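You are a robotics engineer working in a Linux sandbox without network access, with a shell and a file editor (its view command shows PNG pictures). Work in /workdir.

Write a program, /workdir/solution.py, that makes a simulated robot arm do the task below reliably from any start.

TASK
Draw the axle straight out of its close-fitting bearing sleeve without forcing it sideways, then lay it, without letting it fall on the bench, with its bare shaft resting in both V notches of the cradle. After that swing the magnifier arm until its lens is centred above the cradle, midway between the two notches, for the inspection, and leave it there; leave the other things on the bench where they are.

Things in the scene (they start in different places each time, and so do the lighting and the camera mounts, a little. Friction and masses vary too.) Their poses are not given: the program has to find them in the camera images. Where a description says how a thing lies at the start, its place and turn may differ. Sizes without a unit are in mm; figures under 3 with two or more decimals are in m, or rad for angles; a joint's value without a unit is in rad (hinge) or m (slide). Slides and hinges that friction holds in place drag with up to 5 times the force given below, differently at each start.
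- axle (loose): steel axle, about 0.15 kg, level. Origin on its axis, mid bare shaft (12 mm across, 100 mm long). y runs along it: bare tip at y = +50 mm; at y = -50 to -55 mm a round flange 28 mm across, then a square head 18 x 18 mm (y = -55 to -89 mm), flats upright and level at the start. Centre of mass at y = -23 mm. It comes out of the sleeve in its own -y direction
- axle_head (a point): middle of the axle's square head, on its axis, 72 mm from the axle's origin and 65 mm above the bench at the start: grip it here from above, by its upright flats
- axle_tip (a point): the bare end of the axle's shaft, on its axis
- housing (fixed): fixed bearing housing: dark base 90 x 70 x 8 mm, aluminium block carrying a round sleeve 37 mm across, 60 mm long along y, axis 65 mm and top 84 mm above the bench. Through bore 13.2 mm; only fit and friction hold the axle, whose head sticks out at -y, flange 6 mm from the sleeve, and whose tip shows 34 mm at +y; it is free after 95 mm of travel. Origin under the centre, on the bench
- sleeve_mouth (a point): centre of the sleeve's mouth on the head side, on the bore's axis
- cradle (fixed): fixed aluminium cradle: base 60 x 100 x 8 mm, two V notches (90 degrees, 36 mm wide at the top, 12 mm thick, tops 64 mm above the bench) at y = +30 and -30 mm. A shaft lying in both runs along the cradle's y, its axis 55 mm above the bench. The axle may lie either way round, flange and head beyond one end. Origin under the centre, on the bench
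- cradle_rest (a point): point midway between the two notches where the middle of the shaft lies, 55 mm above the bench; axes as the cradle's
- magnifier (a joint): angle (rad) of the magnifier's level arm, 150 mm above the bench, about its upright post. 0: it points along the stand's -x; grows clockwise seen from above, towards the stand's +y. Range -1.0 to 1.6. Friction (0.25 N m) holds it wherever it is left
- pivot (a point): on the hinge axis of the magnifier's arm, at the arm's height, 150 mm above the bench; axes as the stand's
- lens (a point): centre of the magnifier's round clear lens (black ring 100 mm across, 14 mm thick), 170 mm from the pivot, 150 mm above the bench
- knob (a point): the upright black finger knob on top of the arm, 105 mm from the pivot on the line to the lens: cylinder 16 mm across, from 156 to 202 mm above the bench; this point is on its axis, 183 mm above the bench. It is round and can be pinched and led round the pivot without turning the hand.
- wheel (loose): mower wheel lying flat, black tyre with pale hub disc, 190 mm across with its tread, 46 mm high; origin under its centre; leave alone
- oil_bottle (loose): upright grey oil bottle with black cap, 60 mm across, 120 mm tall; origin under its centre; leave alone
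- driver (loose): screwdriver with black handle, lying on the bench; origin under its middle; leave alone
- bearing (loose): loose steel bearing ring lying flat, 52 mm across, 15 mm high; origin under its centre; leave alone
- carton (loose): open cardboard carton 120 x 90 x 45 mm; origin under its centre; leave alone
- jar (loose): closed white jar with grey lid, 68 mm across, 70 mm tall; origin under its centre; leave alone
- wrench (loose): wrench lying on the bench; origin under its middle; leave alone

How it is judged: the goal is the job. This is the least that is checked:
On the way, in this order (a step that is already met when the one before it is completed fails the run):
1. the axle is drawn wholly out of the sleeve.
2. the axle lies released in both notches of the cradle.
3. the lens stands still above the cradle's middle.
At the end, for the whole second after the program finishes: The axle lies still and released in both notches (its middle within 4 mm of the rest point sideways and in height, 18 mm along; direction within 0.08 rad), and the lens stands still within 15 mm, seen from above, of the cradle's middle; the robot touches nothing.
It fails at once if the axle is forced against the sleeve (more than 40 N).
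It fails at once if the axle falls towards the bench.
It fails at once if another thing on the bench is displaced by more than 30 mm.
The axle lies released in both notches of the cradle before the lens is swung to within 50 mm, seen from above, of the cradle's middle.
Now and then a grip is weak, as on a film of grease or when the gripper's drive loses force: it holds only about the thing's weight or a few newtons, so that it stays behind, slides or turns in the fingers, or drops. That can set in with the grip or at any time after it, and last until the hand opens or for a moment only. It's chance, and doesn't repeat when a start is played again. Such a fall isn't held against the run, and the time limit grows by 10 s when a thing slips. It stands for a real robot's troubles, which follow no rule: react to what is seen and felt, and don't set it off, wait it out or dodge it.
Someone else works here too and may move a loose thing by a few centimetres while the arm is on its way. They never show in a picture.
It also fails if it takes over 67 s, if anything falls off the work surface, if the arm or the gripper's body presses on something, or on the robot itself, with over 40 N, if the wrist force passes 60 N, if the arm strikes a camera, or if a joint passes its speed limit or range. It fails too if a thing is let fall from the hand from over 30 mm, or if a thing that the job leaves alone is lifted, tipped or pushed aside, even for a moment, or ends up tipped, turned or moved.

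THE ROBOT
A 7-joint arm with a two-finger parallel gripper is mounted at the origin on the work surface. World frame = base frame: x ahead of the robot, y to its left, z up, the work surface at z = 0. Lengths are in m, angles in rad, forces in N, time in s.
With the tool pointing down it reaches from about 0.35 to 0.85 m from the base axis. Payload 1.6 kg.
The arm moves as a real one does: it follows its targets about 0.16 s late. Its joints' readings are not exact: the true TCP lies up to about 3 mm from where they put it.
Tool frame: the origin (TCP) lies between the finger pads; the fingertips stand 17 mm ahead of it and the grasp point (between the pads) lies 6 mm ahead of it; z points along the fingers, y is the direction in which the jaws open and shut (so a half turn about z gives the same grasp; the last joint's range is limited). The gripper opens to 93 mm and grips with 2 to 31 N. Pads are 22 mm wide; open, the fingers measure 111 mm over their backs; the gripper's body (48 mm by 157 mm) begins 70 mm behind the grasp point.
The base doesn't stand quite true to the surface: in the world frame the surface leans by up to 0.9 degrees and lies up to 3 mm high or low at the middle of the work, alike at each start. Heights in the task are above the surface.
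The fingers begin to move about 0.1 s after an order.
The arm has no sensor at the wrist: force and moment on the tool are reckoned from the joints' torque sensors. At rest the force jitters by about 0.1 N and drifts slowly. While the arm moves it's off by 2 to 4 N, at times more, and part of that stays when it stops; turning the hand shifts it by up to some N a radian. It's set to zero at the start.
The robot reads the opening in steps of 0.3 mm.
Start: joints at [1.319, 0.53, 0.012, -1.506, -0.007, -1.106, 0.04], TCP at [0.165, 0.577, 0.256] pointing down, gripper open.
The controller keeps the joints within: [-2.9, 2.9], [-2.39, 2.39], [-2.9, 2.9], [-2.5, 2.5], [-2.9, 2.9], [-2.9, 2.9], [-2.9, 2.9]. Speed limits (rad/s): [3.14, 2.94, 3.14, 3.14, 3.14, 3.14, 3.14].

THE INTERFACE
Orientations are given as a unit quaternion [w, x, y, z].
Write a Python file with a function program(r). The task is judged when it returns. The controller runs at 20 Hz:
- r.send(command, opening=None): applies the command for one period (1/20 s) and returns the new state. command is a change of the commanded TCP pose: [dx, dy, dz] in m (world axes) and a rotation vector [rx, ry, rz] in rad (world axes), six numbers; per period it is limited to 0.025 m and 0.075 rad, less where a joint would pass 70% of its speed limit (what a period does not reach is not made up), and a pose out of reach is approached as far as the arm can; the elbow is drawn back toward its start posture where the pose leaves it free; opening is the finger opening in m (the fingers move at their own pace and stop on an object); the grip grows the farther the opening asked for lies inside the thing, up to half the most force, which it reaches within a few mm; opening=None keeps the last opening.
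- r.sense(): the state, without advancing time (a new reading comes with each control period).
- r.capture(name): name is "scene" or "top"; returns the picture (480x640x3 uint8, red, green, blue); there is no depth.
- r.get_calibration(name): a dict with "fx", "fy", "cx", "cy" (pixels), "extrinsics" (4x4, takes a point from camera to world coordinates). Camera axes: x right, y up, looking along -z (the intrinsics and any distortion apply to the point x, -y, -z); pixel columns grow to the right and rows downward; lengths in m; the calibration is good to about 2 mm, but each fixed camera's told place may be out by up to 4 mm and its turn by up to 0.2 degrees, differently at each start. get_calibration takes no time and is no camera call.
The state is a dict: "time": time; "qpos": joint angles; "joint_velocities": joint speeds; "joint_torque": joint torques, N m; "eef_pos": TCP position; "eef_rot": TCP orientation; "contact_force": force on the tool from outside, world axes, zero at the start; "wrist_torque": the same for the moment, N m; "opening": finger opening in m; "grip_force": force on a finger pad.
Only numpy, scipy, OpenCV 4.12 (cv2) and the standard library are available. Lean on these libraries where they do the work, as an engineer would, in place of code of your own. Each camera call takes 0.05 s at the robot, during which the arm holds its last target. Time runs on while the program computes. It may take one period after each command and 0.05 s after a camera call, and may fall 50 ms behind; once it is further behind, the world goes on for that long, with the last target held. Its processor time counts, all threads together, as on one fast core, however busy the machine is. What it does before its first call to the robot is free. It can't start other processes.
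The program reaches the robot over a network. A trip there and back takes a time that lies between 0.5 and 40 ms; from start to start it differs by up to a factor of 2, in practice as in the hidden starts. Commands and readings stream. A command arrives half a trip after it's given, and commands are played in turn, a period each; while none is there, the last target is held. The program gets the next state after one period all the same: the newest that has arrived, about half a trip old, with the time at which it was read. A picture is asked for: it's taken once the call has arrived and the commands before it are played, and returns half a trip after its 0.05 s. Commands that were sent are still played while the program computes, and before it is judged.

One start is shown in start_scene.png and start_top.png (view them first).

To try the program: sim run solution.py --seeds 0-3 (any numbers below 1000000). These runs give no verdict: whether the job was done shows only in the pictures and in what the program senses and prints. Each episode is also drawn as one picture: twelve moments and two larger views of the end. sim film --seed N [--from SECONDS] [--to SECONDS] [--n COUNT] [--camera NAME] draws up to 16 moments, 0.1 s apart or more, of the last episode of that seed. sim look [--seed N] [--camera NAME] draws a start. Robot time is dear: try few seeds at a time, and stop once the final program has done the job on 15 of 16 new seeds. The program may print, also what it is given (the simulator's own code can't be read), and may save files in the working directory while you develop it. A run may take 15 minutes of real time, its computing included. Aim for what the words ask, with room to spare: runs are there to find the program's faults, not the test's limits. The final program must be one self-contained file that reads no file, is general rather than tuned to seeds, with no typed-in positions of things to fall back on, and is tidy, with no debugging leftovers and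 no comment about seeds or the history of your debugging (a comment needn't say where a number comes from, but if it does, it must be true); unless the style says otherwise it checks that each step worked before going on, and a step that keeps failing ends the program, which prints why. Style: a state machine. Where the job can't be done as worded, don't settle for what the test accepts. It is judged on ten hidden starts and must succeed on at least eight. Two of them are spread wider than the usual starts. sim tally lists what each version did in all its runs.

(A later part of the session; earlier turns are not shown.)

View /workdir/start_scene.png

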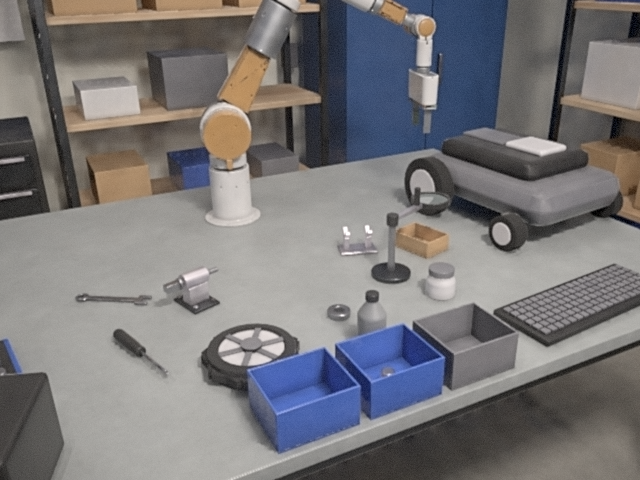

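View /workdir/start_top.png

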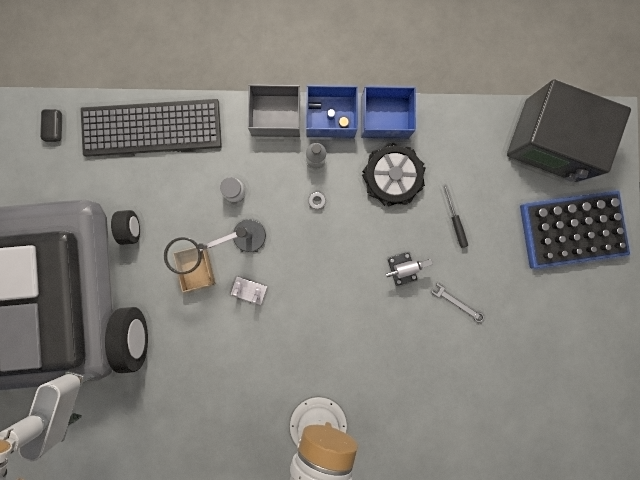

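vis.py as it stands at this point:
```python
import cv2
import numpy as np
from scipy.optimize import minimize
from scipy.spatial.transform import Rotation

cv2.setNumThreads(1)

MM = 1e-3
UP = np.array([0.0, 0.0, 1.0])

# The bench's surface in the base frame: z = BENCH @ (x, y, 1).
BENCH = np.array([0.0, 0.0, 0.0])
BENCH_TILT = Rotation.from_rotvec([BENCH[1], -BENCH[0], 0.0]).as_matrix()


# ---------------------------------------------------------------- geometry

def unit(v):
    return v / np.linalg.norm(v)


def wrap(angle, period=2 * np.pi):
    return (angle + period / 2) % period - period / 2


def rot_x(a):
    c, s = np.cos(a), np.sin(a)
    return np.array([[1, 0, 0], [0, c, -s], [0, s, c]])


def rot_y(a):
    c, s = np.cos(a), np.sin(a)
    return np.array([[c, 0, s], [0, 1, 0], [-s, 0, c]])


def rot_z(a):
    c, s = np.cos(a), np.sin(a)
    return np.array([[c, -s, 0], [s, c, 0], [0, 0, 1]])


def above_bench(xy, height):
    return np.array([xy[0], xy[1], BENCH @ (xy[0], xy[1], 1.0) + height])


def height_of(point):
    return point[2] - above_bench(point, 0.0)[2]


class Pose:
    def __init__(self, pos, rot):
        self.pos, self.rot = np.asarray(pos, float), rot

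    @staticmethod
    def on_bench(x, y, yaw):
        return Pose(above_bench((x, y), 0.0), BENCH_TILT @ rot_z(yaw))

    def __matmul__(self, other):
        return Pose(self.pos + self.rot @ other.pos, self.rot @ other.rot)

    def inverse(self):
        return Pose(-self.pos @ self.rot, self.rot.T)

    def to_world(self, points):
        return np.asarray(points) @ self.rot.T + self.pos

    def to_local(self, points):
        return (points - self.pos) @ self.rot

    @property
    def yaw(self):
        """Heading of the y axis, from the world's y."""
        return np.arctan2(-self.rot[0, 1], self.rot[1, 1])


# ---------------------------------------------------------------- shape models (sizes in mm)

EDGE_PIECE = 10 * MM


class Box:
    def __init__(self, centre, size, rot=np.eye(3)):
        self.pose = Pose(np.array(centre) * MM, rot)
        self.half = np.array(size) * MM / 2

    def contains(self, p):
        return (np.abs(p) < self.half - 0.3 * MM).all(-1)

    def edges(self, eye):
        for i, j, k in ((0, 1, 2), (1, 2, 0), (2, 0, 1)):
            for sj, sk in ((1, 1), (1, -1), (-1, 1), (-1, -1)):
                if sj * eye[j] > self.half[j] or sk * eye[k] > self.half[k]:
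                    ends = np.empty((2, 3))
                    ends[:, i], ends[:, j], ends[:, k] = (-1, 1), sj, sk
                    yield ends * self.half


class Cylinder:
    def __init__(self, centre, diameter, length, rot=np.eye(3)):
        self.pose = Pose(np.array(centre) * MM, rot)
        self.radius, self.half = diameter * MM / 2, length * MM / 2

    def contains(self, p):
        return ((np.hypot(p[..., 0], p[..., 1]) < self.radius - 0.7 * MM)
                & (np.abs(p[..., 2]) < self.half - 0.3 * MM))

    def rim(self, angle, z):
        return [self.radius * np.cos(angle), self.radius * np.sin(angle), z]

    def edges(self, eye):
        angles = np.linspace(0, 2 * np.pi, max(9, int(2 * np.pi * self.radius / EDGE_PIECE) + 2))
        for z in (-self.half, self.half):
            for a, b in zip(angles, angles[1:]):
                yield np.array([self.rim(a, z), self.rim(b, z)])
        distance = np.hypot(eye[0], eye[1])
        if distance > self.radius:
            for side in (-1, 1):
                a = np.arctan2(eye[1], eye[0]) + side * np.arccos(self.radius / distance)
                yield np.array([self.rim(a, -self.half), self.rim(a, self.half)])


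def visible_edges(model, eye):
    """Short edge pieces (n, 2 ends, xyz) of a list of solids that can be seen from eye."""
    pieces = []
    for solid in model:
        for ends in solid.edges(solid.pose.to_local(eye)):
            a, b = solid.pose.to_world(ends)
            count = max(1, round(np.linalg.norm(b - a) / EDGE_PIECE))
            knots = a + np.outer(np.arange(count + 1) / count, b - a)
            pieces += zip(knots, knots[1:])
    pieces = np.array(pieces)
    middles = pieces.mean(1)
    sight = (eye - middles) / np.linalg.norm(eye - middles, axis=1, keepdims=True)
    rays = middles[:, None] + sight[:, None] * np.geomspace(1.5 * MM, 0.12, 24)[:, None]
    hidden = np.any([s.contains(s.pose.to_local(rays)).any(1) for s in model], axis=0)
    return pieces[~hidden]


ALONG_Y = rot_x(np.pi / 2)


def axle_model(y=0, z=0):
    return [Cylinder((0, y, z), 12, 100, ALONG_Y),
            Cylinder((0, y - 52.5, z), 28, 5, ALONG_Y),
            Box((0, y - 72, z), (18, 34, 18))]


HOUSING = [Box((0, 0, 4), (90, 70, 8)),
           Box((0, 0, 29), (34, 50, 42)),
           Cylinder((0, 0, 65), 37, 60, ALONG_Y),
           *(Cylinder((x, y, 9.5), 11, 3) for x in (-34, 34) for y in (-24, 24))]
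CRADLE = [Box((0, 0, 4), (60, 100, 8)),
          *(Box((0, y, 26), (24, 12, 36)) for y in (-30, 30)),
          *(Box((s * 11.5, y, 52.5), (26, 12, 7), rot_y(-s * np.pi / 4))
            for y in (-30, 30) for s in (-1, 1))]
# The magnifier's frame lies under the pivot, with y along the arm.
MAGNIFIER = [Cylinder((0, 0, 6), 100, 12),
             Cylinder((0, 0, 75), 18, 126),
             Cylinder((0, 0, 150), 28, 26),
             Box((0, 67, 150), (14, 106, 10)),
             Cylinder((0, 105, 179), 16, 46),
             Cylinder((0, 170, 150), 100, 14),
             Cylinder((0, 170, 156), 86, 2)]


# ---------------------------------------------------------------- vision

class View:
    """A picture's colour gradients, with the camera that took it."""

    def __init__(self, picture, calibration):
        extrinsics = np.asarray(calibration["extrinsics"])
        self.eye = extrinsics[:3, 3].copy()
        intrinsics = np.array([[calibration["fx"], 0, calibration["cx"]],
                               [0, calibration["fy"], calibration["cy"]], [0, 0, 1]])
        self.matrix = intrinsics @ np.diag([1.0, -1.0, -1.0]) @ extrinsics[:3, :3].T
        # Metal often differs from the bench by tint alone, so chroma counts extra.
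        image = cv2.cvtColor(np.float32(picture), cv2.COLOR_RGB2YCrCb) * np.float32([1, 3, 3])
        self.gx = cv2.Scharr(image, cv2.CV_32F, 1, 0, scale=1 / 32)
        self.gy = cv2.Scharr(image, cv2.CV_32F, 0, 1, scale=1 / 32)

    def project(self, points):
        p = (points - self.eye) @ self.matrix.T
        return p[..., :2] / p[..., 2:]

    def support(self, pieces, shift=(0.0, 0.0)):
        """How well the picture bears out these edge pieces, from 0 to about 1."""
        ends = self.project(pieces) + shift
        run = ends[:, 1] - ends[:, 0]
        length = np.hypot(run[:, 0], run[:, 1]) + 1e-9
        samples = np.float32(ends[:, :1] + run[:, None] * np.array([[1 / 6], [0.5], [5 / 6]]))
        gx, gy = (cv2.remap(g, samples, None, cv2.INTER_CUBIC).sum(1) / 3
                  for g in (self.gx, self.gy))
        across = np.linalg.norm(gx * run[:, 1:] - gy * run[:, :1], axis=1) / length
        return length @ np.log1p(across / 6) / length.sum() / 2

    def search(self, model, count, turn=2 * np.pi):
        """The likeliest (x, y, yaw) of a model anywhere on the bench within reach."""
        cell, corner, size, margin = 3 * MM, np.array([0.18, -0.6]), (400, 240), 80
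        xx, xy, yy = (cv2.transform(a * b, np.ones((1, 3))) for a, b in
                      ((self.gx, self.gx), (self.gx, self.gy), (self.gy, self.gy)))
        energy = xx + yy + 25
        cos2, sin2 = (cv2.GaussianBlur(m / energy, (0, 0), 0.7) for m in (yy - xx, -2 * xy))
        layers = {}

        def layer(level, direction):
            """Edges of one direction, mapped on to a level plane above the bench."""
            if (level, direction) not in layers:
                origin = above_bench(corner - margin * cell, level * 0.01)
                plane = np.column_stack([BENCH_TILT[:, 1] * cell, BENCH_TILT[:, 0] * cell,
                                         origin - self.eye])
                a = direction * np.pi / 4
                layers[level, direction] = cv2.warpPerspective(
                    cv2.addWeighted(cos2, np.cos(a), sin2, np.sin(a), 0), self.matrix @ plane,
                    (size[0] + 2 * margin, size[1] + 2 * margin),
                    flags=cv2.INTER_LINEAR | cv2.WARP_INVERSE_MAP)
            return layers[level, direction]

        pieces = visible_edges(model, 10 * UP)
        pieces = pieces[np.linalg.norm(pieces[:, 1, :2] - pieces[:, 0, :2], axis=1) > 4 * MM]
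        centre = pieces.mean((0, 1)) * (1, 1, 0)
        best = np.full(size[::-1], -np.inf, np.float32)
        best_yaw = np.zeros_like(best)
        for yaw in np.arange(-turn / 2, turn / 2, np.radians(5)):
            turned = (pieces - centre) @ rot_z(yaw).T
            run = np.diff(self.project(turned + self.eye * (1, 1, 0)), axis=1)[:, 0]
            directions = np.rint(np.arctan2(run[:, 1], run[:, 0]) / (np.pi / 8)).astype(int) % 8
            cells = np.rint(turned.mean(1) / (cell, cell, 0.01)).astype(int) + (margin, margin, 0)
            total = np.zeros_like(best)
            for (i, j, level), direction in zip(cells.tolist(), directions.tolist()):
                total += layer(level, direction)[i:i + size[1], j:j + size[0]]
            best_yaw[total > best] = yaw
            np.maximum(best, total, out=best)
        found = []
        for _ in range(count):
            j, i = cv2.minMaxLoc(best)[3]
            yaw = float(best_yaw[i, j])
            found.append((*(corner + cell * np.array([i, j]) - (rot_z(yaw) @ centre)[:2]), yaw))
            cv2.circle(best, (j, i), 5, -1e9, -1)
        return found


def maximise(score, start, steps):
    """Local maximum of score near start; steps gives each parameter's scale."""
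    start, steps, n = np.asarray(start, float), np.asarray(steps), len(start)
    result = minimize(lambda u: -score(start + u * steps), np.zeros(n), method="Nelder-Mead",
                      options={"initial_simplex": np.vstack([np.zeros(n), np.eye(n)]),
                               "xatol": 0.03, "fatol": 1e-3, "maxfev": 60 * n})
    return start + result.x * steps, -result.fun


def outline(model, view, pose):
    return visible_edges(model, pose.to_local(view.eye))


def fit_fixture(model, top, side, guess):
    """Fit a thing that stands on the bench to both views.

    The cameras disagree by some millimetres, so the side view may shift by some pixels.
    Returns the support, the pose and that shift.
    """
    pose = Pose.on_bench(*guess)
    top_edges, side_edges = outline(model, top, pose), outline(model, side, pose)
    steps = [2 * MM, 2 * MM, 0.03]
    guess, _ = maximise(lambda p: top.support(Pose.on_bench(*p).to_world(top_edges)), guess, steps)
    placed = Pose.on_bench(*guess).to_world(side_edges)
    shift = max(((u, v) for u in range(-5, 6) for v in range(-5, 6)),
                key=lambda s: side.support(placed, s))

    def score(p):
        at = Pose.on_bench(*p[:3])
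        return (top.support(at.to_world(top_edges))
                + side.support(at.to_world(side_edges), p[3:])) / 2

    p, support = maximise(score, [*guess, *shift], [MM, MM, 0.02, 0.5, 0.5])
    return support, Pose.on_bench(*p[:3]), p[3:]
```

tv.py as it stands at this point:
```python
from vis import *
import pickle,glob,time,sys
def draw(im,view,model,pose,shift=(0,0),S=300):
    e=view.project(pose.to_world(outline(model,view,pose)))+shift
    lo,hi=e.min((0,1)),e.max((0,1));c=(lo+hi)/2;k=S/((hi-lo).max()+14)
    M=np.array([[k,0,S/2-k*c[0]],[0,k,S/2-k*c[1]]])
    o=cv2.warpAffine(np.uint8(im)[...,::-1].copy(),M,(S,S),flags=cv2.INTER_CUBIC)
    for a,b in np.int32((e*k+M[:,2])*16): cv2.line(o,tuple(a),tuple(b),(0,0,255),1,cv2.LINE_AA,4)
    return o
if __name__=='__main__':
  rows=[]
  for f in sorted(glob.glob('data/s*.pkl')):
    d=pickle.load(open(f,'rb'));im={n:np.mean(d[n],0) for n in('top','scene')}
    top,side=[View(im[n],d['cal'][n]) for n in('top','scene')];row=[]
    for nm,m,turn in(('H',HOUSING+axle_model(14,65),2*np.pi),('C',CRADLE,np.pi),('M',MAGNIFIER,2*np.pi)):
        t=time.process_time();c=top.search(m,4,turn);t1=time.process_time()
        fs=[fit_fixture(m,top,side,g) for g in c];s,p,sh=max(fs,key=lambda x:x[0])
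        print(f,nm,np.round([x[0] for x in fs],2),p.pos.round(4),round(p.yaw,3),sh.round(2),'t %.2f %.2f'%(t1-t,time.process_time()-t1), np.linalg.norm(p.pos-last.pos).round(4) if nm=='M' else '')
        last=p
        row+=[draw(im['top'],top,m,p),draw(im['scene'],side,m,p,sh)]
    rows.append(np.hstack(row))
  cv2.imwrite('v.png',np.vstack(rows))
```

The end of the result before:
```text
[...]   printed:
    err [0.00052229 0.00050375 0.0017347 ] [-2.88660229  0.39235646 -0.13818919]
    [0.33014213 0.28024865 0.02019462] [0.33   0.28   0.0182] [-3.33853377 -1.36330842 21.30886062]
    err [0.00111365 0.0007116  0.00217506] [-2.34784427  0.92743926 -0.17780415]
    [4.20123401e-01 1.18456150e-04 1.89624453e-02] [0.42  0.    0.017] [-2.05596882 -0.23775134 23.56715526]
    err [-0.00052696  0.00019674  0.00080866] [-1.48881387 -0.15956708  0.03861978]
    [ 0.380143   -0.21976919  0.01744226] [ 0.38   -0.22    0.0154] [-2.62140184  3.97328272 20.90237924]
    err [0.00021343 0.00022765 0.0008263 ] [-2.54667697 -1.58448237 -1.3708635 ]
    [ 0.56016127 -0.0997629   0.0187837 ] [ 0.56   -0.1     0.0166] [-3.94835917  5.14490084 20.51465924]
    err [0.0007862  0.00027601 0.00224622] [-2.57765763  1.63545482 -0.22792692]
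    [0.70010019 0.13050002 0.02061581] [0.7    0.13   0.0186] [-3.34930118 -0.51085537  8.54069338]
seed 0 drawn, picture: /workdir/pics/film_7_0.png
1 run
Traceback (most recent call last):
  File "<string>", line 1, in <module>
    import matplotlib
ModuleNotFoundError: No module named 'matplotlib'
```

```bash
cd /workdir; python3 -c "
import pickle,numpy as np,cv2
from vis import *
np.set_printoptions(suppress=True,precision=2,linewidth=160)
L,ims=pickle.load(open('data/e1.pkl','rb'))
for k in range(5):
  l=[x for x in L if x['tag']=='t%d'%k]
  print(k)
  for x in (l if k==1 else l[-14:-3]): print('%.2f'%x['time'],(x['cmd'][2]*1e3).round(2),x['eef_pos']*1e3,x['contact_force'],x['wrist_torque'])
d=pickle.load(open('data/s0.pkl','rb'));rows=[]
for j,n in enumerate(('top','scene')):
  row=[]
  for im in ims:
    v=View(im[2+j],d['cal'][n]);c=v.project(im[0]);k=3
    o=cv2.warpAffine(im[2+j][...,::-1].copy(),np.array([[k,0,180-k*c[0]],[0,k,330-k*c[1]]]),(360,480),flags=cv2.INTER_CUBIC);cv2.circle(o,(180,330),2,(0,0,255),-1);row.append(o)
  rows.append(np.hstack(row))
cv2.imwrite('v.png',np.vstack(rows))
"
```

View /workdir/v.png

```text
0
5.11 21.0 [330.12 280.26  22.85] [-2.83  0.19 -0.51] [0.03 0.47 0.03]
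5.16 20.6 [330.13 280.25  22.45] [-3.18 -0.25 -0.29] [-0.06  0.51  0.06]
5.21 20.2 [330.12 280.26  22.05] [-3.38 -0.48  0.38] [-0.08  0.61  0.08]
5.26 19.8 [330.14 280.27  21.66] [-2.63 -0.61  0.38] [-0.11  0.48  0.06]
5.31 19.4 [330.13 280.25  21.25] [-1.66  0.21 -0.71] [0.03 0.25 0.01]
5.36 19.0 [330.13 280.25  20.86] [-2.38  0.63 -0.32] [0.1  0.39 0.  ]
5.41 18.6 [330.14 280.26  20.46] [-2.07  0.48 -0.06] [ 0.07  0.34 -0.01]
5.46 18.2 [330.14 280.25  20.21] [-4.87 -0.46 17.08] [-0.06  0.83  0.05]
5.51 18.2 [330.16 280.27  20.21] [-5.9  -0.74 17.79] [-0.14  1.05  0.04]
5.56 18.2 [330.15 280.26  20.21] [-5.44 -0.65 17.68] [-0.1   0.96  0.06]
5.61 18.2 [330.14 280.26  20.19] [-6.01 -0.75 20.25] [-0.13  1.08  0.04]
1
8.72 28.6 [420.66   0.78  30.4 ] [-2.18  0.24 -0.42] [0.02 0.36 0.03]
8.77 28.2 [420.54   0.74  30.12] [-1.8   0.41 -0.87] [0.07 0.27 0.01]
8.82 27.8 [420.48   0.64  29.79] [-2.32  1.07 -0.65] [ 0.17  0.39 -0.02]
8.87 27.4 [420.4    0.55  29.41] [-2.09  0.91 -0.27] [ 0.15  0.34 -0.01]
8.92 27.0 [420.34   0.49  28.98] [-2.15  0.48 -0.17] [ 0.09  0.36 -0.01]
8.97 26.6 [420.3    0.42  28.55] [-2.77 -0.39 -0.24] [-0.07  0.45  0.05]
9.02 26.2 [420.26   0.38  28.09] [-3.42 -0.42 -0.45] [-0.08  0.56  0.07]
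9.07 25.8 [420.17   0.32  27.65] [-3.42 -1.02 -0.31] [-0.16  0.58  0.12]
9.12 25.4 [420.12   0.29  27.23] [-3.02 -0.51 -0.46] [-0.1   0.51  0.08]
9.17 25.0 [420.11   0.3   26.83] [-2.44  0.33 -0.29] [0.04 0.4  0.02]
9.22 24.6 [420.1    0.27  26.42] [-2.63 -0.05  0.17] [-0.01  0.47  0.04]
9.27 24.2 [420.12   0.26  26.04] [-2.67  0.48  1.15] [0.1  0.51 0.02]
9.32 23.8 [420.13   0.24  25.65] [-2.17  0.63  0.79] [ 0.11  0.42 -0.  ]
9.37 23.4 [420.13   0.22  25.25] [-1.14  1.02 -0.33] [ 0.19  0.21 -0.05]
9.42 23.0 [420.12   0.21  24.86] [-2.15  0.03 -0.79] [-0.01  0.31  0.03]
9.47 22.6 [420.13   0.18  24.47] [-1.9  -0.07 -0.8 ] [-0.02  0.29  0.02]
9.52 22.2 [420.12   0.15  24.07] [-1.59 -0.12 -1.21] [-0.04  0.21  0.04]
9.57 21.8 [420.12   0.13  23.68] [-2.32 -0.01 -0.66] [-0.    0.37  0.04]
9.62 21.4 [420.11   0.1   23.27] [-2.12 -0.34 -0.49] [-0.07  0.35  0.05]
9.67 21.0 [420.12   0.08  22.89] [-2.79 -1.14  0.15] [-0.19  0.5   0.09]
9.72 20.6 [420.1    0.05  22.49] [-2.29 -1.01 -0.66] [-0.18  0.37  0.08]
9.77 20.2 [420.12   0.01  22.09] [-2.62 -0.86 -0.18] [-0.15  0.43  0.07]
9.82 19.8 [420.11  -0.02  21.7 ] [-1.6  -0.54  0.32] [-0.09  0.31  0.05]
9.87 19.4 [420.1   -0.07  21.31] [-1.93 -0.13  0.14] [-0.02  0.33  0.04]
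9.92 19.0 [420.1   -0.1   20.91] [-1.87 -0.59  1.63] [-0.09  0.4   0.07]
9.97 18.6 [420.1   -0.12  20.52] [-2.52 -1.4   0.93] [-0.23  0.46  0.11]
10.02 18.2 [420.09  -0.07  20.1 ] [-3.26 -0.91  0.06] [-0.17  0.55  0.09]
10.07 17.8 [420.11   0.    19.7 ] [-2.38  0.14  0.07] [0.04 0.42 0.03]
10.12 17.4 [420.12   0.09  19.29] [-1.75  1.15  0.41] [ 0.21  0.33 -0.05]
10.17 17.0 [420.12   0.12  19.  ] [-2.17  1.92 16.56] [ 0.37  0.37 -0.02]
10.22 17.0 [420.12   0.11  18.97] [-3.23  1.53 22.15] [ 0.3   0.58 -0.02]
10.27 17.0 [420.12   0.12  18.97] [-3.82  0.65 22.61] [0.14 0.71 0.  ]
10.32 17.0 [420.13   0.13  18.96] [-4.23 -0.   23.22] [ 0.03  0.78 -0.  ]
10.37 17.0 [420.12   0.12  18.96] [-4.54  0.16 23.61] [ 0.05  0.83 -0.01]
10.42 17.0 [420.13   0.12  18.96] [-4.55  0.34 23.57] [ 0.08  0.84 -0.  ]
10.47 17.0 [420.12   0.12  18.96] [-4.4   0.69 23.39] [ 0.15  0.8  -0.01]
2
14.43 18.2 [ 380.13 -219.73   20.06] [-2.33 -0.38 -0.1 ] [-0.05  0.41  0.05]
14.47 17.8 [ 380.14 -219.74   19.66] [-1.91 -0.37 -0.29] [-0.07  0.32  0.03]
14.53 17.4 [ 380.14 -219.74   19.25] [-2.26 -0.06  0.19] [-0.01  0.39  0.03]
14.57 17.0 [ 380.13 -219.74   18.86] [-2.57 -0.22 -0.4 ] [-0.05  0.43  0.05]
14.62 16.6 [ 380.13 -219.74   18.46] [-2.34 -0.47 -0.87] [-0.08  0.36  0.06]
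14.68 16.2 [ 380.13 -219.74   18.05] [-1.63  0.75 -1.46] [ 0.1   0.22 -0.01]
14.72 15.8 [ 380.13 -219.75   17.66] [-2.51  0.39 -1.08] [0.06 0.38 0.03]
14.78 15.4 [ 380.13 -219.77   17.46] [-3.32  3.53 17.66] [0.68 0.54 0.  ]
14.82 15.4 [ 380.15 -219.77   17.47] [-3.74  3.57 16.33] [0.69 0.62 0.  ]
14.88 15.4 [ 380.14 -219.75   17.46] [-3.52  3.21 17.46] [0.62 0.58 0.02]
14.93 15.4 [ 380.13 -219.76   17.44] [-3.75  3.63 19.9 ] [0.71 0.63 0.03]
3
18.83 19.4 [560.14 -99.75  21.26] [-2.41  0.74 -0.73] [0.1  0.37 0.01]
18.88 19.0 [560.13 -99.76  20.86] [-1.25 -0.47 -0.68] [-0.1   0.18  0.05]
18.93 18.6 [560.14 -99.74  20.46] [-0.93 -0.45 -0.5 ] [-0.09  0.15  0.03]
18.98 18.2 [560.12 -99.75  20.05] [-1.52 -0.56 -0.87] [-0.11  0.24  0.05]
19.03 17.8 [560.13 -99.75  19.66] [-1.09 -0.4  -0.47] [-0.07  0.16  0.03]
19.08 17.4 [560.13 -99.75  19.26] [-0.99 -0.41 -0.35] [-0.08  0.15  0.01]
19.13 17.0 [560.13 -99.74  18.89] [-1.8   1.07  5.6 ] [ 0.19  0.3  -0.  ]
19.18 16.6 [560.15 -99.77  18.86] [-3.36  2.28 11.18] [ 0.44  0.57 -0.02]
19.23 16.6 [560.15 -99.77  18.84] [-3.84  2.72 12.85] [ 0.52  0.68 -0.03]
19.28 16.6 [560.15 -99.76  18.84] [-4.5   2.78 13.75] [ 0.53  0.79 -0.01]
19.33 16.6 [560.15 -99.75  18.81] [-5.44  2.91 14.95] [ 0.55  0.96 -0.  ]
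4
24.53 21.4 [700.08 130.58  23.26] [-2.73  0.97 -0.05] [ 0.15  0.47 -0.02]
24.58 21.0 [700.07 130.57  22.86] [-2.14  1.47  0.47] [ 0.25  0.4  -0.03]
24.63 20.6 [700.06 130.6   22.44] [-2.55  1.48  0.29] [ 0.27  0.46 -0.04]
24.68 20.2 [700.06 130.6   22.05] [-3.29  1.58  0.63] [ 0.26  0.59 -0.03]
24.73 19.8 [700.05 130.62  21.65] [-3.93  1.06  0.31] [0.18 0.68 0.01]
24.78 19.4 [700.06 130.62  21.26] [-3.45  1.96 -0.04] [ 0.33  0.59 -0.03]
24.83 19.0 [700.08 130.53  20.85] [-2.73  0.89 -0.24] [0.13 0.45 0.01]
24.88 18.6 [700.09 130.5   20.63] [-4.77  1.34  6.78] [0.25 0.84 0.  ]
24.93 18.6 [700.09 130.51  20.62] [-4.91  1.63  7.92] [0.28 0.84 0.02]
24.98 18.6 [700.1  130.5   20.63] [-5.18  1.37  8.23] [0.25 0.9  0.01]
25.03 18.6 [700.1  130.5   20.62] [-5.4   1.29  8.25] [0.23 0.96 0.01]
```

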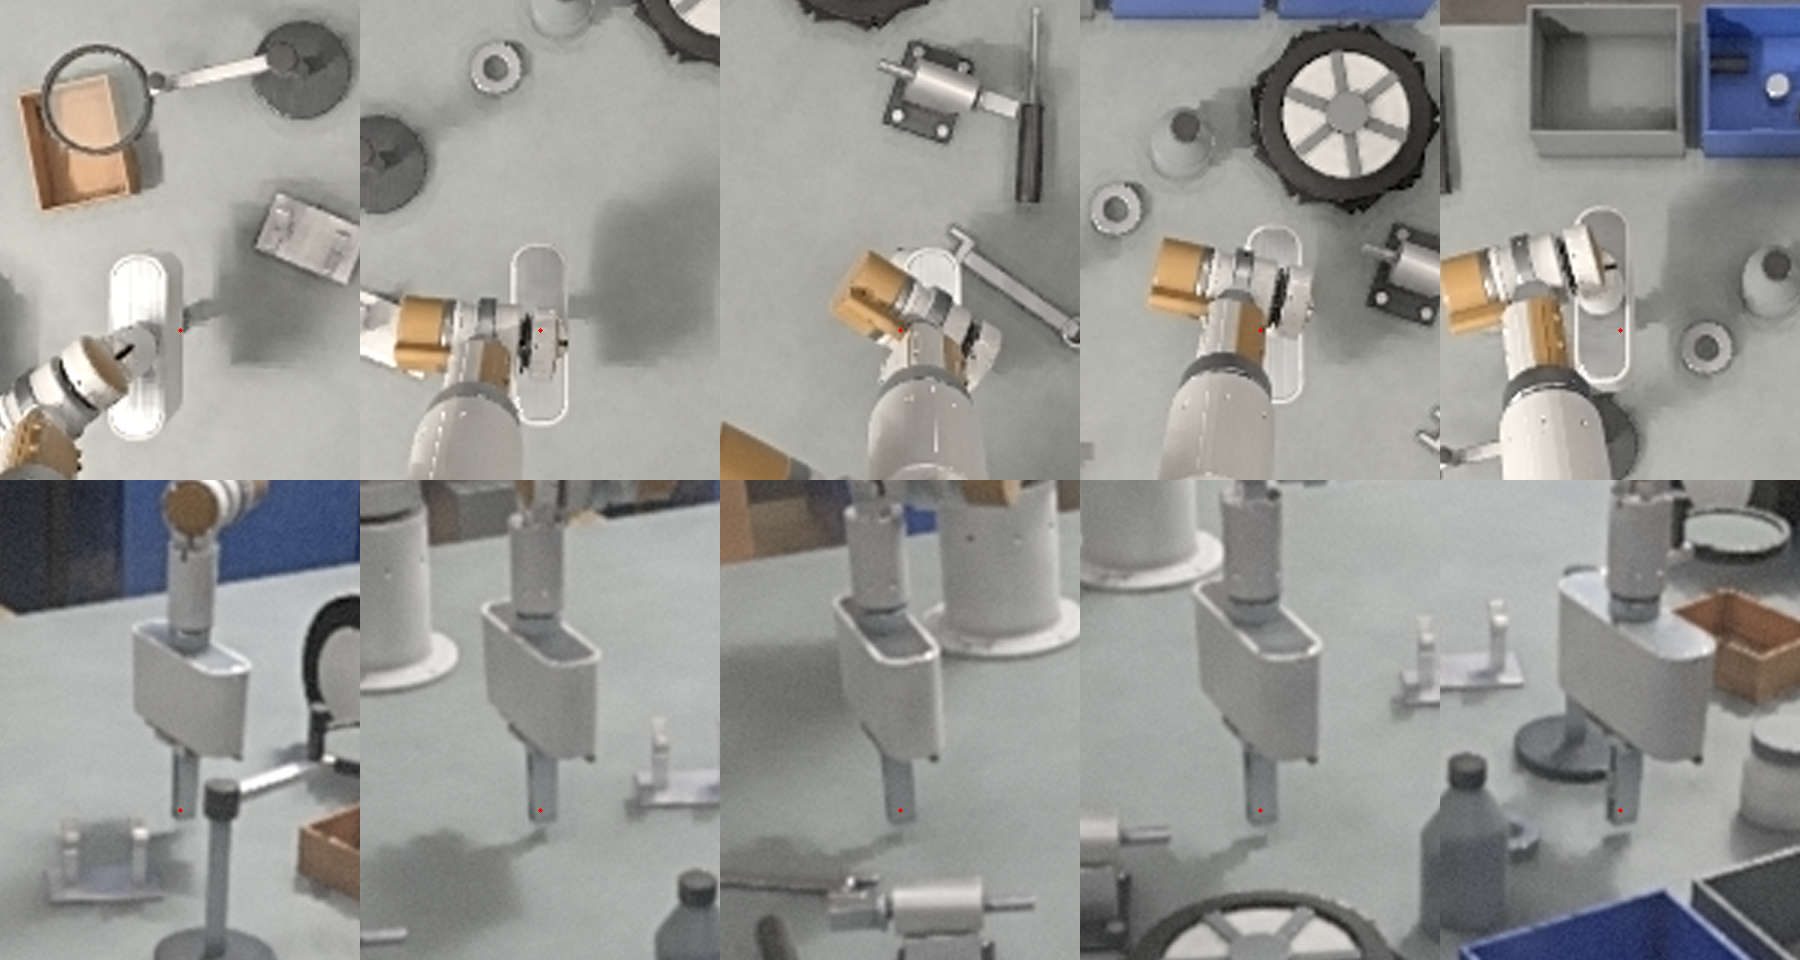

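```bash
cd /workdir; python3 - <<'E'
import numpy as np
P=np.array([(.33,.28,20.25),(.42,0,19.02),(.38,-.22,17.5),(.56,-.1,18.9),(.7,.13,20.66)])
A=np.c_[P[:,:2],np.ones(5)];c=np.linalg.lstsq(A,P[:,2]-17)[0];print(c,A@c-P[:,2]+17)
s=open('vis.py').read()
s=s.replace("# The bench's surface in the base frame: z = BENCH @ (x, y, 1).","# The bench's surface in the base frame, measured by touch: z = BENCH @ (x, y, 1).")
s=s.replace("np.array([0.0, 0.0, 0.0])","np.array([%.4f, %.4f, %.4f])"%tuple(c/1e3))
i=s.index('# ---------------------------------------------------------------- vision')
s=s[:i]+'''# ---------------------------------------------------------------- vision

class View:
    """A picture's edges, with the camera that took it."""

    def __init__(self, picture, calibration, correction=0.0):
        extrinsics = np.asarray(calibration["extrinsics"])
        self.eye = extrinsics[:3, 3] + correction
        self.axes = extrinsics[:3, :3]
        intrinsics = np.array([[calibration["fx"], 0, calibration["cx"]],
                               [0, calibration["fy"], calibration["cy"]], [0, 0, 1]])
        self.matrix = intrinsics @ np.diag([1.0, -1.0, -1.0]) @ self.axes.T
        # Metal often differs from the bench by tint alone, so chroma counts extra.
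        self.image = cv2.cvtColor(np.float32(picture), cv2.COLOR_RGB2YCrCb) * np.float32([1, 3, 3])
        self.gx = cv2.Scharr(self.image, cv2.CV_32F, 1, 0, scale=1 / 32)
        self.gy = cv2.Scharr(self.image, cv2.CV_32F, 0, 1, scale=1 / 32)
        # Each edge's direction as cosine and sine of twice its angle, whatever its contrast.
        xx, xy, yy = (cv2.transform(a * b, np.ones((1, 3))) for a, b in
                      ((self.gx, self.gx), (self.gx, self.gy), (self.gy, self.gy)))
        self.cos2, self.sin2 = (cv2.GaussianBlur(m / (xx + yy + 16), (0, 0), 0.7)
                                for m in (yy - xx, -2 * xy))

    def project(self, points):
        p = (points - self.eye) @ self.matrix.T
        return p[..., :2] / p[..., 2:]

    def outline(self, model, pose):
        return visible_edges(model, pose.to_local(self.eye))

    def support(self, pieces):
        """How well the picture bears out these edge pieces: sharp, for fine fitting."""
        ends = self.project(pieces)
        run = ends[:, 1] - ends[:, 0]
        length = np.hypot(run[:, 0], run[:, 1]) + 1e-9
        samples = np.float32(ends[:, :1] + run[:, None] * np.array([[1 / 6], [0.5], [5 / 6]]))
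        gx, gy = (cv2.remap(g, samples, None, cv2.INTER_CUBIC).sum(1) / 3
                  for g in (self.gx, self.gy))
        across = np.linalg.norm(gx * run[:, 1:] - gy * run[:, :1], axis=1) / length
        return length @ np.log1p(across / 6) / length.sum() / 2

    def agreement(self, pieces, moves):
        """How well edge directions agree (-1 to 1) after each of many moves of the pieces."""
        run = np.diff(self.project(pieces + moves.mean(0)), axis=1)[:, 0]
        length, angle = np.hypot(run[:, 0], run[:, 1]), 2 * np.arctan2(run[:, 1], run[:, 0])
        u, v, w = (np.float32(moves @ row)[:, None] + np.float32((pieces.mean(1) - self.eye) @ row)
                   for row in self.matrix)
        u, v, share = u / w, v / w, length / length.sum()
        return (cv2.remap(self.cos2, u, v, cv2.INTER_LINEAR) @ np.float32(share * np.cos(angle))
                + cv2.remap(self.sin2, u, v, cv2.INTER_LINEAR) @ np.float32(share * np.sin(angle)))

    def search(self, model, count):
        """The likeliest poses of a model on the bench within reach, in a view from above."""
        cell, corner, size, margin = 3 * MM, np.array([0.2, -0.6]), (400, 230), 50
        layers = {}

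        def layer(level, direction):
            """Edges of one direction, mapped on to a level plane above the bench."""
            if (level, direction) not in layers:
                origin = above_bench(corner - margin * cell, level * 0.01)
                plane = np.column_stack([BENCH_TILT[:, 1] * cell, BENCH_TILT[:, 0] * cell,
                                         origin - self.eye])
                a = direction * np.pi / 4
                layers[level, direction] = cv2.warpPerspective(
                    cv2.addWeighted(self.cos2, np.cos(a), self.sin2, np.sin(a), 0),
                    self.matrix @ plane, (size[0] + 2 * margin, size[1] + 2 * margin),
                    flags=cv2.INTER_LINEAR | cv2.WARP_INVERSE_MAP)
            return layers[level, direction]

        pieces = visible_edges(model, 10 * UP)
        pieces = pieces[np.linalg.norm(pieces[:, 1, :2] - pieces[:, 0, :2], axis=1) > 4 * MM]
        centre = (pieces.min((0, 1)) + pieces.max((0, 1))) * (0.5, 0.5, 0)
        best = np.full(size[::-1], -np.inf, np.float32)
        best_yaw = np.zeros_like(best)
        for yaw in np.radians(np.arange(-180, 180, 5)):
            turned = (pieces - centre) @ rot_z(yaw).T
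            run = np.diff(self.project(turned + self.eye * (1, 1, 0)), axis=1)[:, 0]
            directions = np.rint(np.arctan2(run[:, 1], run[:, 0]) / (np.pi / 8)).astype(int) % 8
            cells = np.rint(turned.mean(1) / (cell, cell, 0.01)).astype(int) + (margin, margin, 0)
            total = np.zeros_like(best)
            for (i, j, level), direction in zip(cells.tolist(), directions.tolist()):
                total += layer(level, direction)[i:i + size[1], j:j + size[0]]
            best_yaw[total > best] = yaw
            np.maximum(best, total, out=best)
        found = []
        for _ in range(count):
            j, i = cv2.minMaxLoc(best)[3]
            yaw = float(best_yaw[i, j])
            place = corner + cell * np.array([i, j]) - (rot_z(yaw) @ centre)[:2]
            found.append(Pose.on_bench(*place, yaw))
            cv2.circle(best, (j, i), 5, -1e9, -1)
        return found


def grid(*axes):
    return np.stack(np.meshgrid(*axes), -1).reshape(-1, len(axes))


def maximise(score, steps):
    """Where score peaks near zero, and its value there; steps gives each parameter's scale."""
    steps, n = np.asarray(steps), len(steps)
    result = minimize(lambda u: -score(u * steps), np.zeros(n), method="Nelder-Mead",
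                      options={"initial_simplex": np.vstack([np.zeros(n), np.eye(n)]),
                               "xatol": 0.05, "fatol": 1e-3, "maxfev": 50 * n})
    return result.x * steps, -result.fun


def best_of(model, views, poses, moves):
    """(agreement, pose) of the best of the poses, each tried with each of the moves."""
    outlines = [v.outline(model, poses[len(poses) // 2]) for v in views]
    scores = np.array([np.mean([v.agreement(pose.to_world(edges), moves)
                                for v, edges in zip(views, outlines)], 0) for pose in poses])
    i, j = np.unravel_index(scores.argmax(), scores.shape)
    return scores[i, j], Pose(poses[i].pos + moves[j], poses[i].rot)


def fit_fixture(model, top, side, guess, mismatch):
    """Refine the pose of a thing that stands on the bench in both views.

    The mismatch, refined too, is how far the side camera sees it from where the top camera does.
    """
    top_edges, side_edges = top.outline(model, guess), side.outline(model, guess)

    def unpack(p):
        return (Pose.on_bench(*(guess.pos[:2] + p[:2]), guess.yaw + p[2]),
                mismatch + side.axes[:, :2] @ p[3:])

    def score(p):
        pose, shift = unpack(p)
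        return (top.support(pose.to_world(top_edges))
                + side.support(pose.to_world(side_edges) + shift))

    return unpack(maximise(score, [MM, MM, 0.02, MM, MM])[0])


def find_fixture(model, top, side):
    """(agreement, pose, the cameras' mismatch) of a thing that stands anywhere on the bench."""
    shifts = grid(*[np.arange(-16, 17) * MM] * 2) @ side.axes[:, :2].T
    nudges = grid(*[np.arange(-4, 5) * MM] * 2, [0.0])
    candidates = []
    for rough in top.search(model, 4):
        turns = [Pose(rough.pos, rough.rot @ rot_z(a)) for a in np.linspace(-0.08, 0.08, 9)]
        top_score, pose = best_of(model, [top], turns, nudges)
        side_score, shifted = best_of(model, [side], [pose], shifts)
        candidates.append(((top_score + side_score) / 2, pose, shifted.pos - pose.pos))
    score, pose, mismatch = max(candidates, key=itemgetter(0))
    return score, *fit_fixture(model, top, side, pose, mismatch)


def find_cradle(top, side, pivot):
    """(agreement, pose) of the cradle, which stands somewhere under the lens's path."""
    bearing, radius = grid(np.arange(0, 2 * np.pi, 0.015), LENS_RADIUS + np.array([-3, 0, 3]) * MM).T
    path = np.column_stack([radius * np.cos(bearing), radius * np.sin(bearing), 0 * radius])
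    _, rough = max((best_of(CRADLE, [top, side],
                            [Pose.on_bench(*pivot[:2], np.radians(yaw + d)) for d in (-6, 0, 6)],
                            path @ BENCH_TILT.T) for yaw in range(-90, 90, 18)), key=itemgetter(0))
    turns = [Pose(rough.pos, rough.rot @ rot_z(a)) for a in np.linspace(-0.12, 0.12, 13)]
    score, pose = best_of(CRADLE, [top, side], turns, grid(*[np.arange(-6, 7) * MM] * 2, [0.0]))
    return score, fit_fixture(CRADLE, top, side, pose, np.zeros(3))[0]


def share_mismatch(mismatch, side):
    """The smallest moves of the two cameras that make them agree at the bench's height."""
    across = side.axes[:, :2]
    moves = np.linalg.lstsq(np.hstack([across[:2].T, -np.eye(2)]), mismatch @ across, rcond=None)[0]
    return np.append(moves[:2], 0.0), across @ moves[2:]
'''
s=s.replace("import cv2\n","from operator import itemgetter\n\nimport cv2\n",1).replace("UP = ","LENS_RADIUS = 170 * MM\nUP = ",1)
open('vis.py','w').write(s)
E
cat > tv.py <<'E'
from vis import *
import pickle,glob,time,sys
def draw(im,view,model,pose,S=300):
    e=view.project(pose.to_world(view.outline(model,pose)))
    lo,hi=e.min((0,1)),e.max((0,1));c=(lo+hi)/2;k=S/((hi-lo).max()+14)
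    M=np.array([[k,0,S/2-k*c[0]],[0,k,S/2-k*c[1]]])
    o=cv2.warpAffine(np.uint8(im)[...,::-1].copy(),M,(S,S),flags=cv2.INTER_CUBIC)
    for a,b in np.int32((e*k+M[:,2])*16): cv2.line(o,tuple(a),tuple(b),(0,0,255),1,cv2.LINE_AA,4)
    return o
if __name__=='__main__':
  rows=[];D=[]
  for f in sorted(glob.glob('data/s*.pkl')):
    d=pickle.load(open(f,'rb'));im={n:np.mean(d[n],0) for n in('top','scene')}
    t=time.process_time()
    top,side=[View(im[n],d['cal'][n]) for n in('top','scene')];row=[]
    sh,H,mh=find_fixture(HOUSING+axle_model(14,65),top,side);sm,M,mm=find_fixture(MAGNIFIER,top,side)
    a,b=share_mismatch((mh+mm)/2,side);top.eye+=a;side.eye+=b;H.pos+=a;M.pos+=a
    sc,C=find_cradle(top,side,M.pos)
    print(f,np.round([sh,sm,sc],2),(mh*1e3).round(1),(mm*1e3).round(1),(a*1e3).round(1),np.round([H.yaw,C.yaw,M.yaw],3),np.linalg.norm(C.pos-M.pos).round(4),round(time.process_time()-t,2))
    for m,p in((HOUSING+axle_model(14,65),H),(CRADLE,C),(MAGNIFIER,M)): row+=[draw(im['top'],top,m,p),draw(im['scene'],side,m,p)]
    rows.append(np.hstack(row));D.append((top,side,dict(H=H,C=C,M=M)))
  cv2.imwrite('v.png',np.vstack(rows))
  if len(sys.argv)>1:
    mk=dict(H=(lambda p:[Box((0,0,4),(90,70,8)),Box((0,0,(8+p[2])/2),(p[0],p[1],p[2]-8)),Cylinder((0,0,65),37,60,ALONG_Y),*(Cylinder((x,y,8+p[6]/2),p[5],p[6]) for x in(-p[3],p[3]) for y in(-p[4],p[4]))]+axle_model(14,65),[34,50,50,34,24,11,3]),
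     C=(lambda p:[Box((0,0,4),(60,100,8)),*(Box((0,y,(8+p[1])/2),(p[0],12,p[1]-8)) for y in(-30,30)),*(Box((s*(9+p[2]*.354),y,55.5-p[2]*.354),(25.5,12,p[2]),rot_y(-s*np.pi/4)) for y in(-30,30) for s in(-1,1))],[24,44,7]),
     M=(lambda p:[Cylinder((0,0,p[1]/2),p[0],p[1]),Cylinder((0,0,75),p[2],126),Cylinder((0,0,(p[4]+p[5])/2),p[3],p[5]-p[4]),Box((0,67,150),(p[6],106,p[7])),Cylinder((0,105,179),16,46),Cylinder((0,170,150),100,14),Cylinder((0,170,156),p[8],2)],[100,12,18,28,137,163,14,10,86]))
    for k,(f,p) in mk.items():
      p=np.array(p,float)
      for it in range(2):
        F=[fit_fixture(f(p),t,s,P[k],np.zeros(3)) for t,s,P in D]
        def sc(p):
            m=f(p);return np.mean([t.support(P.to_world(t.outline(m,P)))+s.support(P.to_world(s.outline(m,P))+mi) for (t,s,_),(P,mi) in zip(D,F)])
        for i in range(len(p)):
            p=max((p+np.eye(len(p))[i]*d for d in (-4,-3,-2,-1,0,1,2,3,4) if p[i]+d>1),key=sc)
        print(k,p,sc(p))
E
OMP_NUM_THREADS=1 python3 tv.py 1
```

View /workdir/v.png

```text
[3.48427581 5.78078817 0.49646198] [ 0.01489368 -0.06014218  0.04871339 -0.03042239  0.0269575 ]
data/s0.pkl [0.49 0.63 0.43] [-4.5 -0.9  7.6] [-4.5  0.3  8.7] [-3.4  0.5  0. ] [-0.321 -0.391  0.214] 0.1695 1.5
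data/s1.pkl [0.47 0.59 0.51] [-0.8 -5.3 -4.2] [-0.7 -4.2 -3.2] [ 0.2 -2.7  0. ] [ 0.332 -0.031  0.583] 0.17 1.38
data/s14.pkl [0.45 0.59 0.41] [-0.4 -1.1 -0.3] [-0.8 -0.7  0.9] [-0.4 -0.4  0. ] [ 0.257 -0.073  0.459] 0.1687 1.16
data/s2.pkl [0.52 0.62 0.39] [-1.2  0.4  2.7] [-1.4 -0.7  2. ] [-1.   0.1  0. ] [-0.273  0.049  0.219] 0.1691 1.18
data/s46.pkl [0.48 0.64 0.44] [-0.3  2.2  2.7] [0.5 2.9 2. ] [-0.3  1.4  0. ] [0.096 0.248 0.598] 0.1689 1.23
data/s5.pkl [0.53 0.56 0.33] [-1.2 -2.3  0. ] [-1.9 -1.8  1.7] [-0.9 -1.   0. ] [-0.147  0.258  0.435] 0.1721 1.25
H [31. 50. 51. 34. 24. 11.  4.] 1.5245862577324516
H [31. 51. 51. 34. 24. 11.  4.] 1.5295572682771628
C [20. 48.  7.] 1.3349699982749472
C [20. 49.  7.] 1.3548016852128753
M [100.  12.  16.  25. 137. 163.  12.   8.  86.] 1.6428966376773986
M [100.  12.  16.  25. 137. 163.  12.   8.  86.] 1.647443028817575
```

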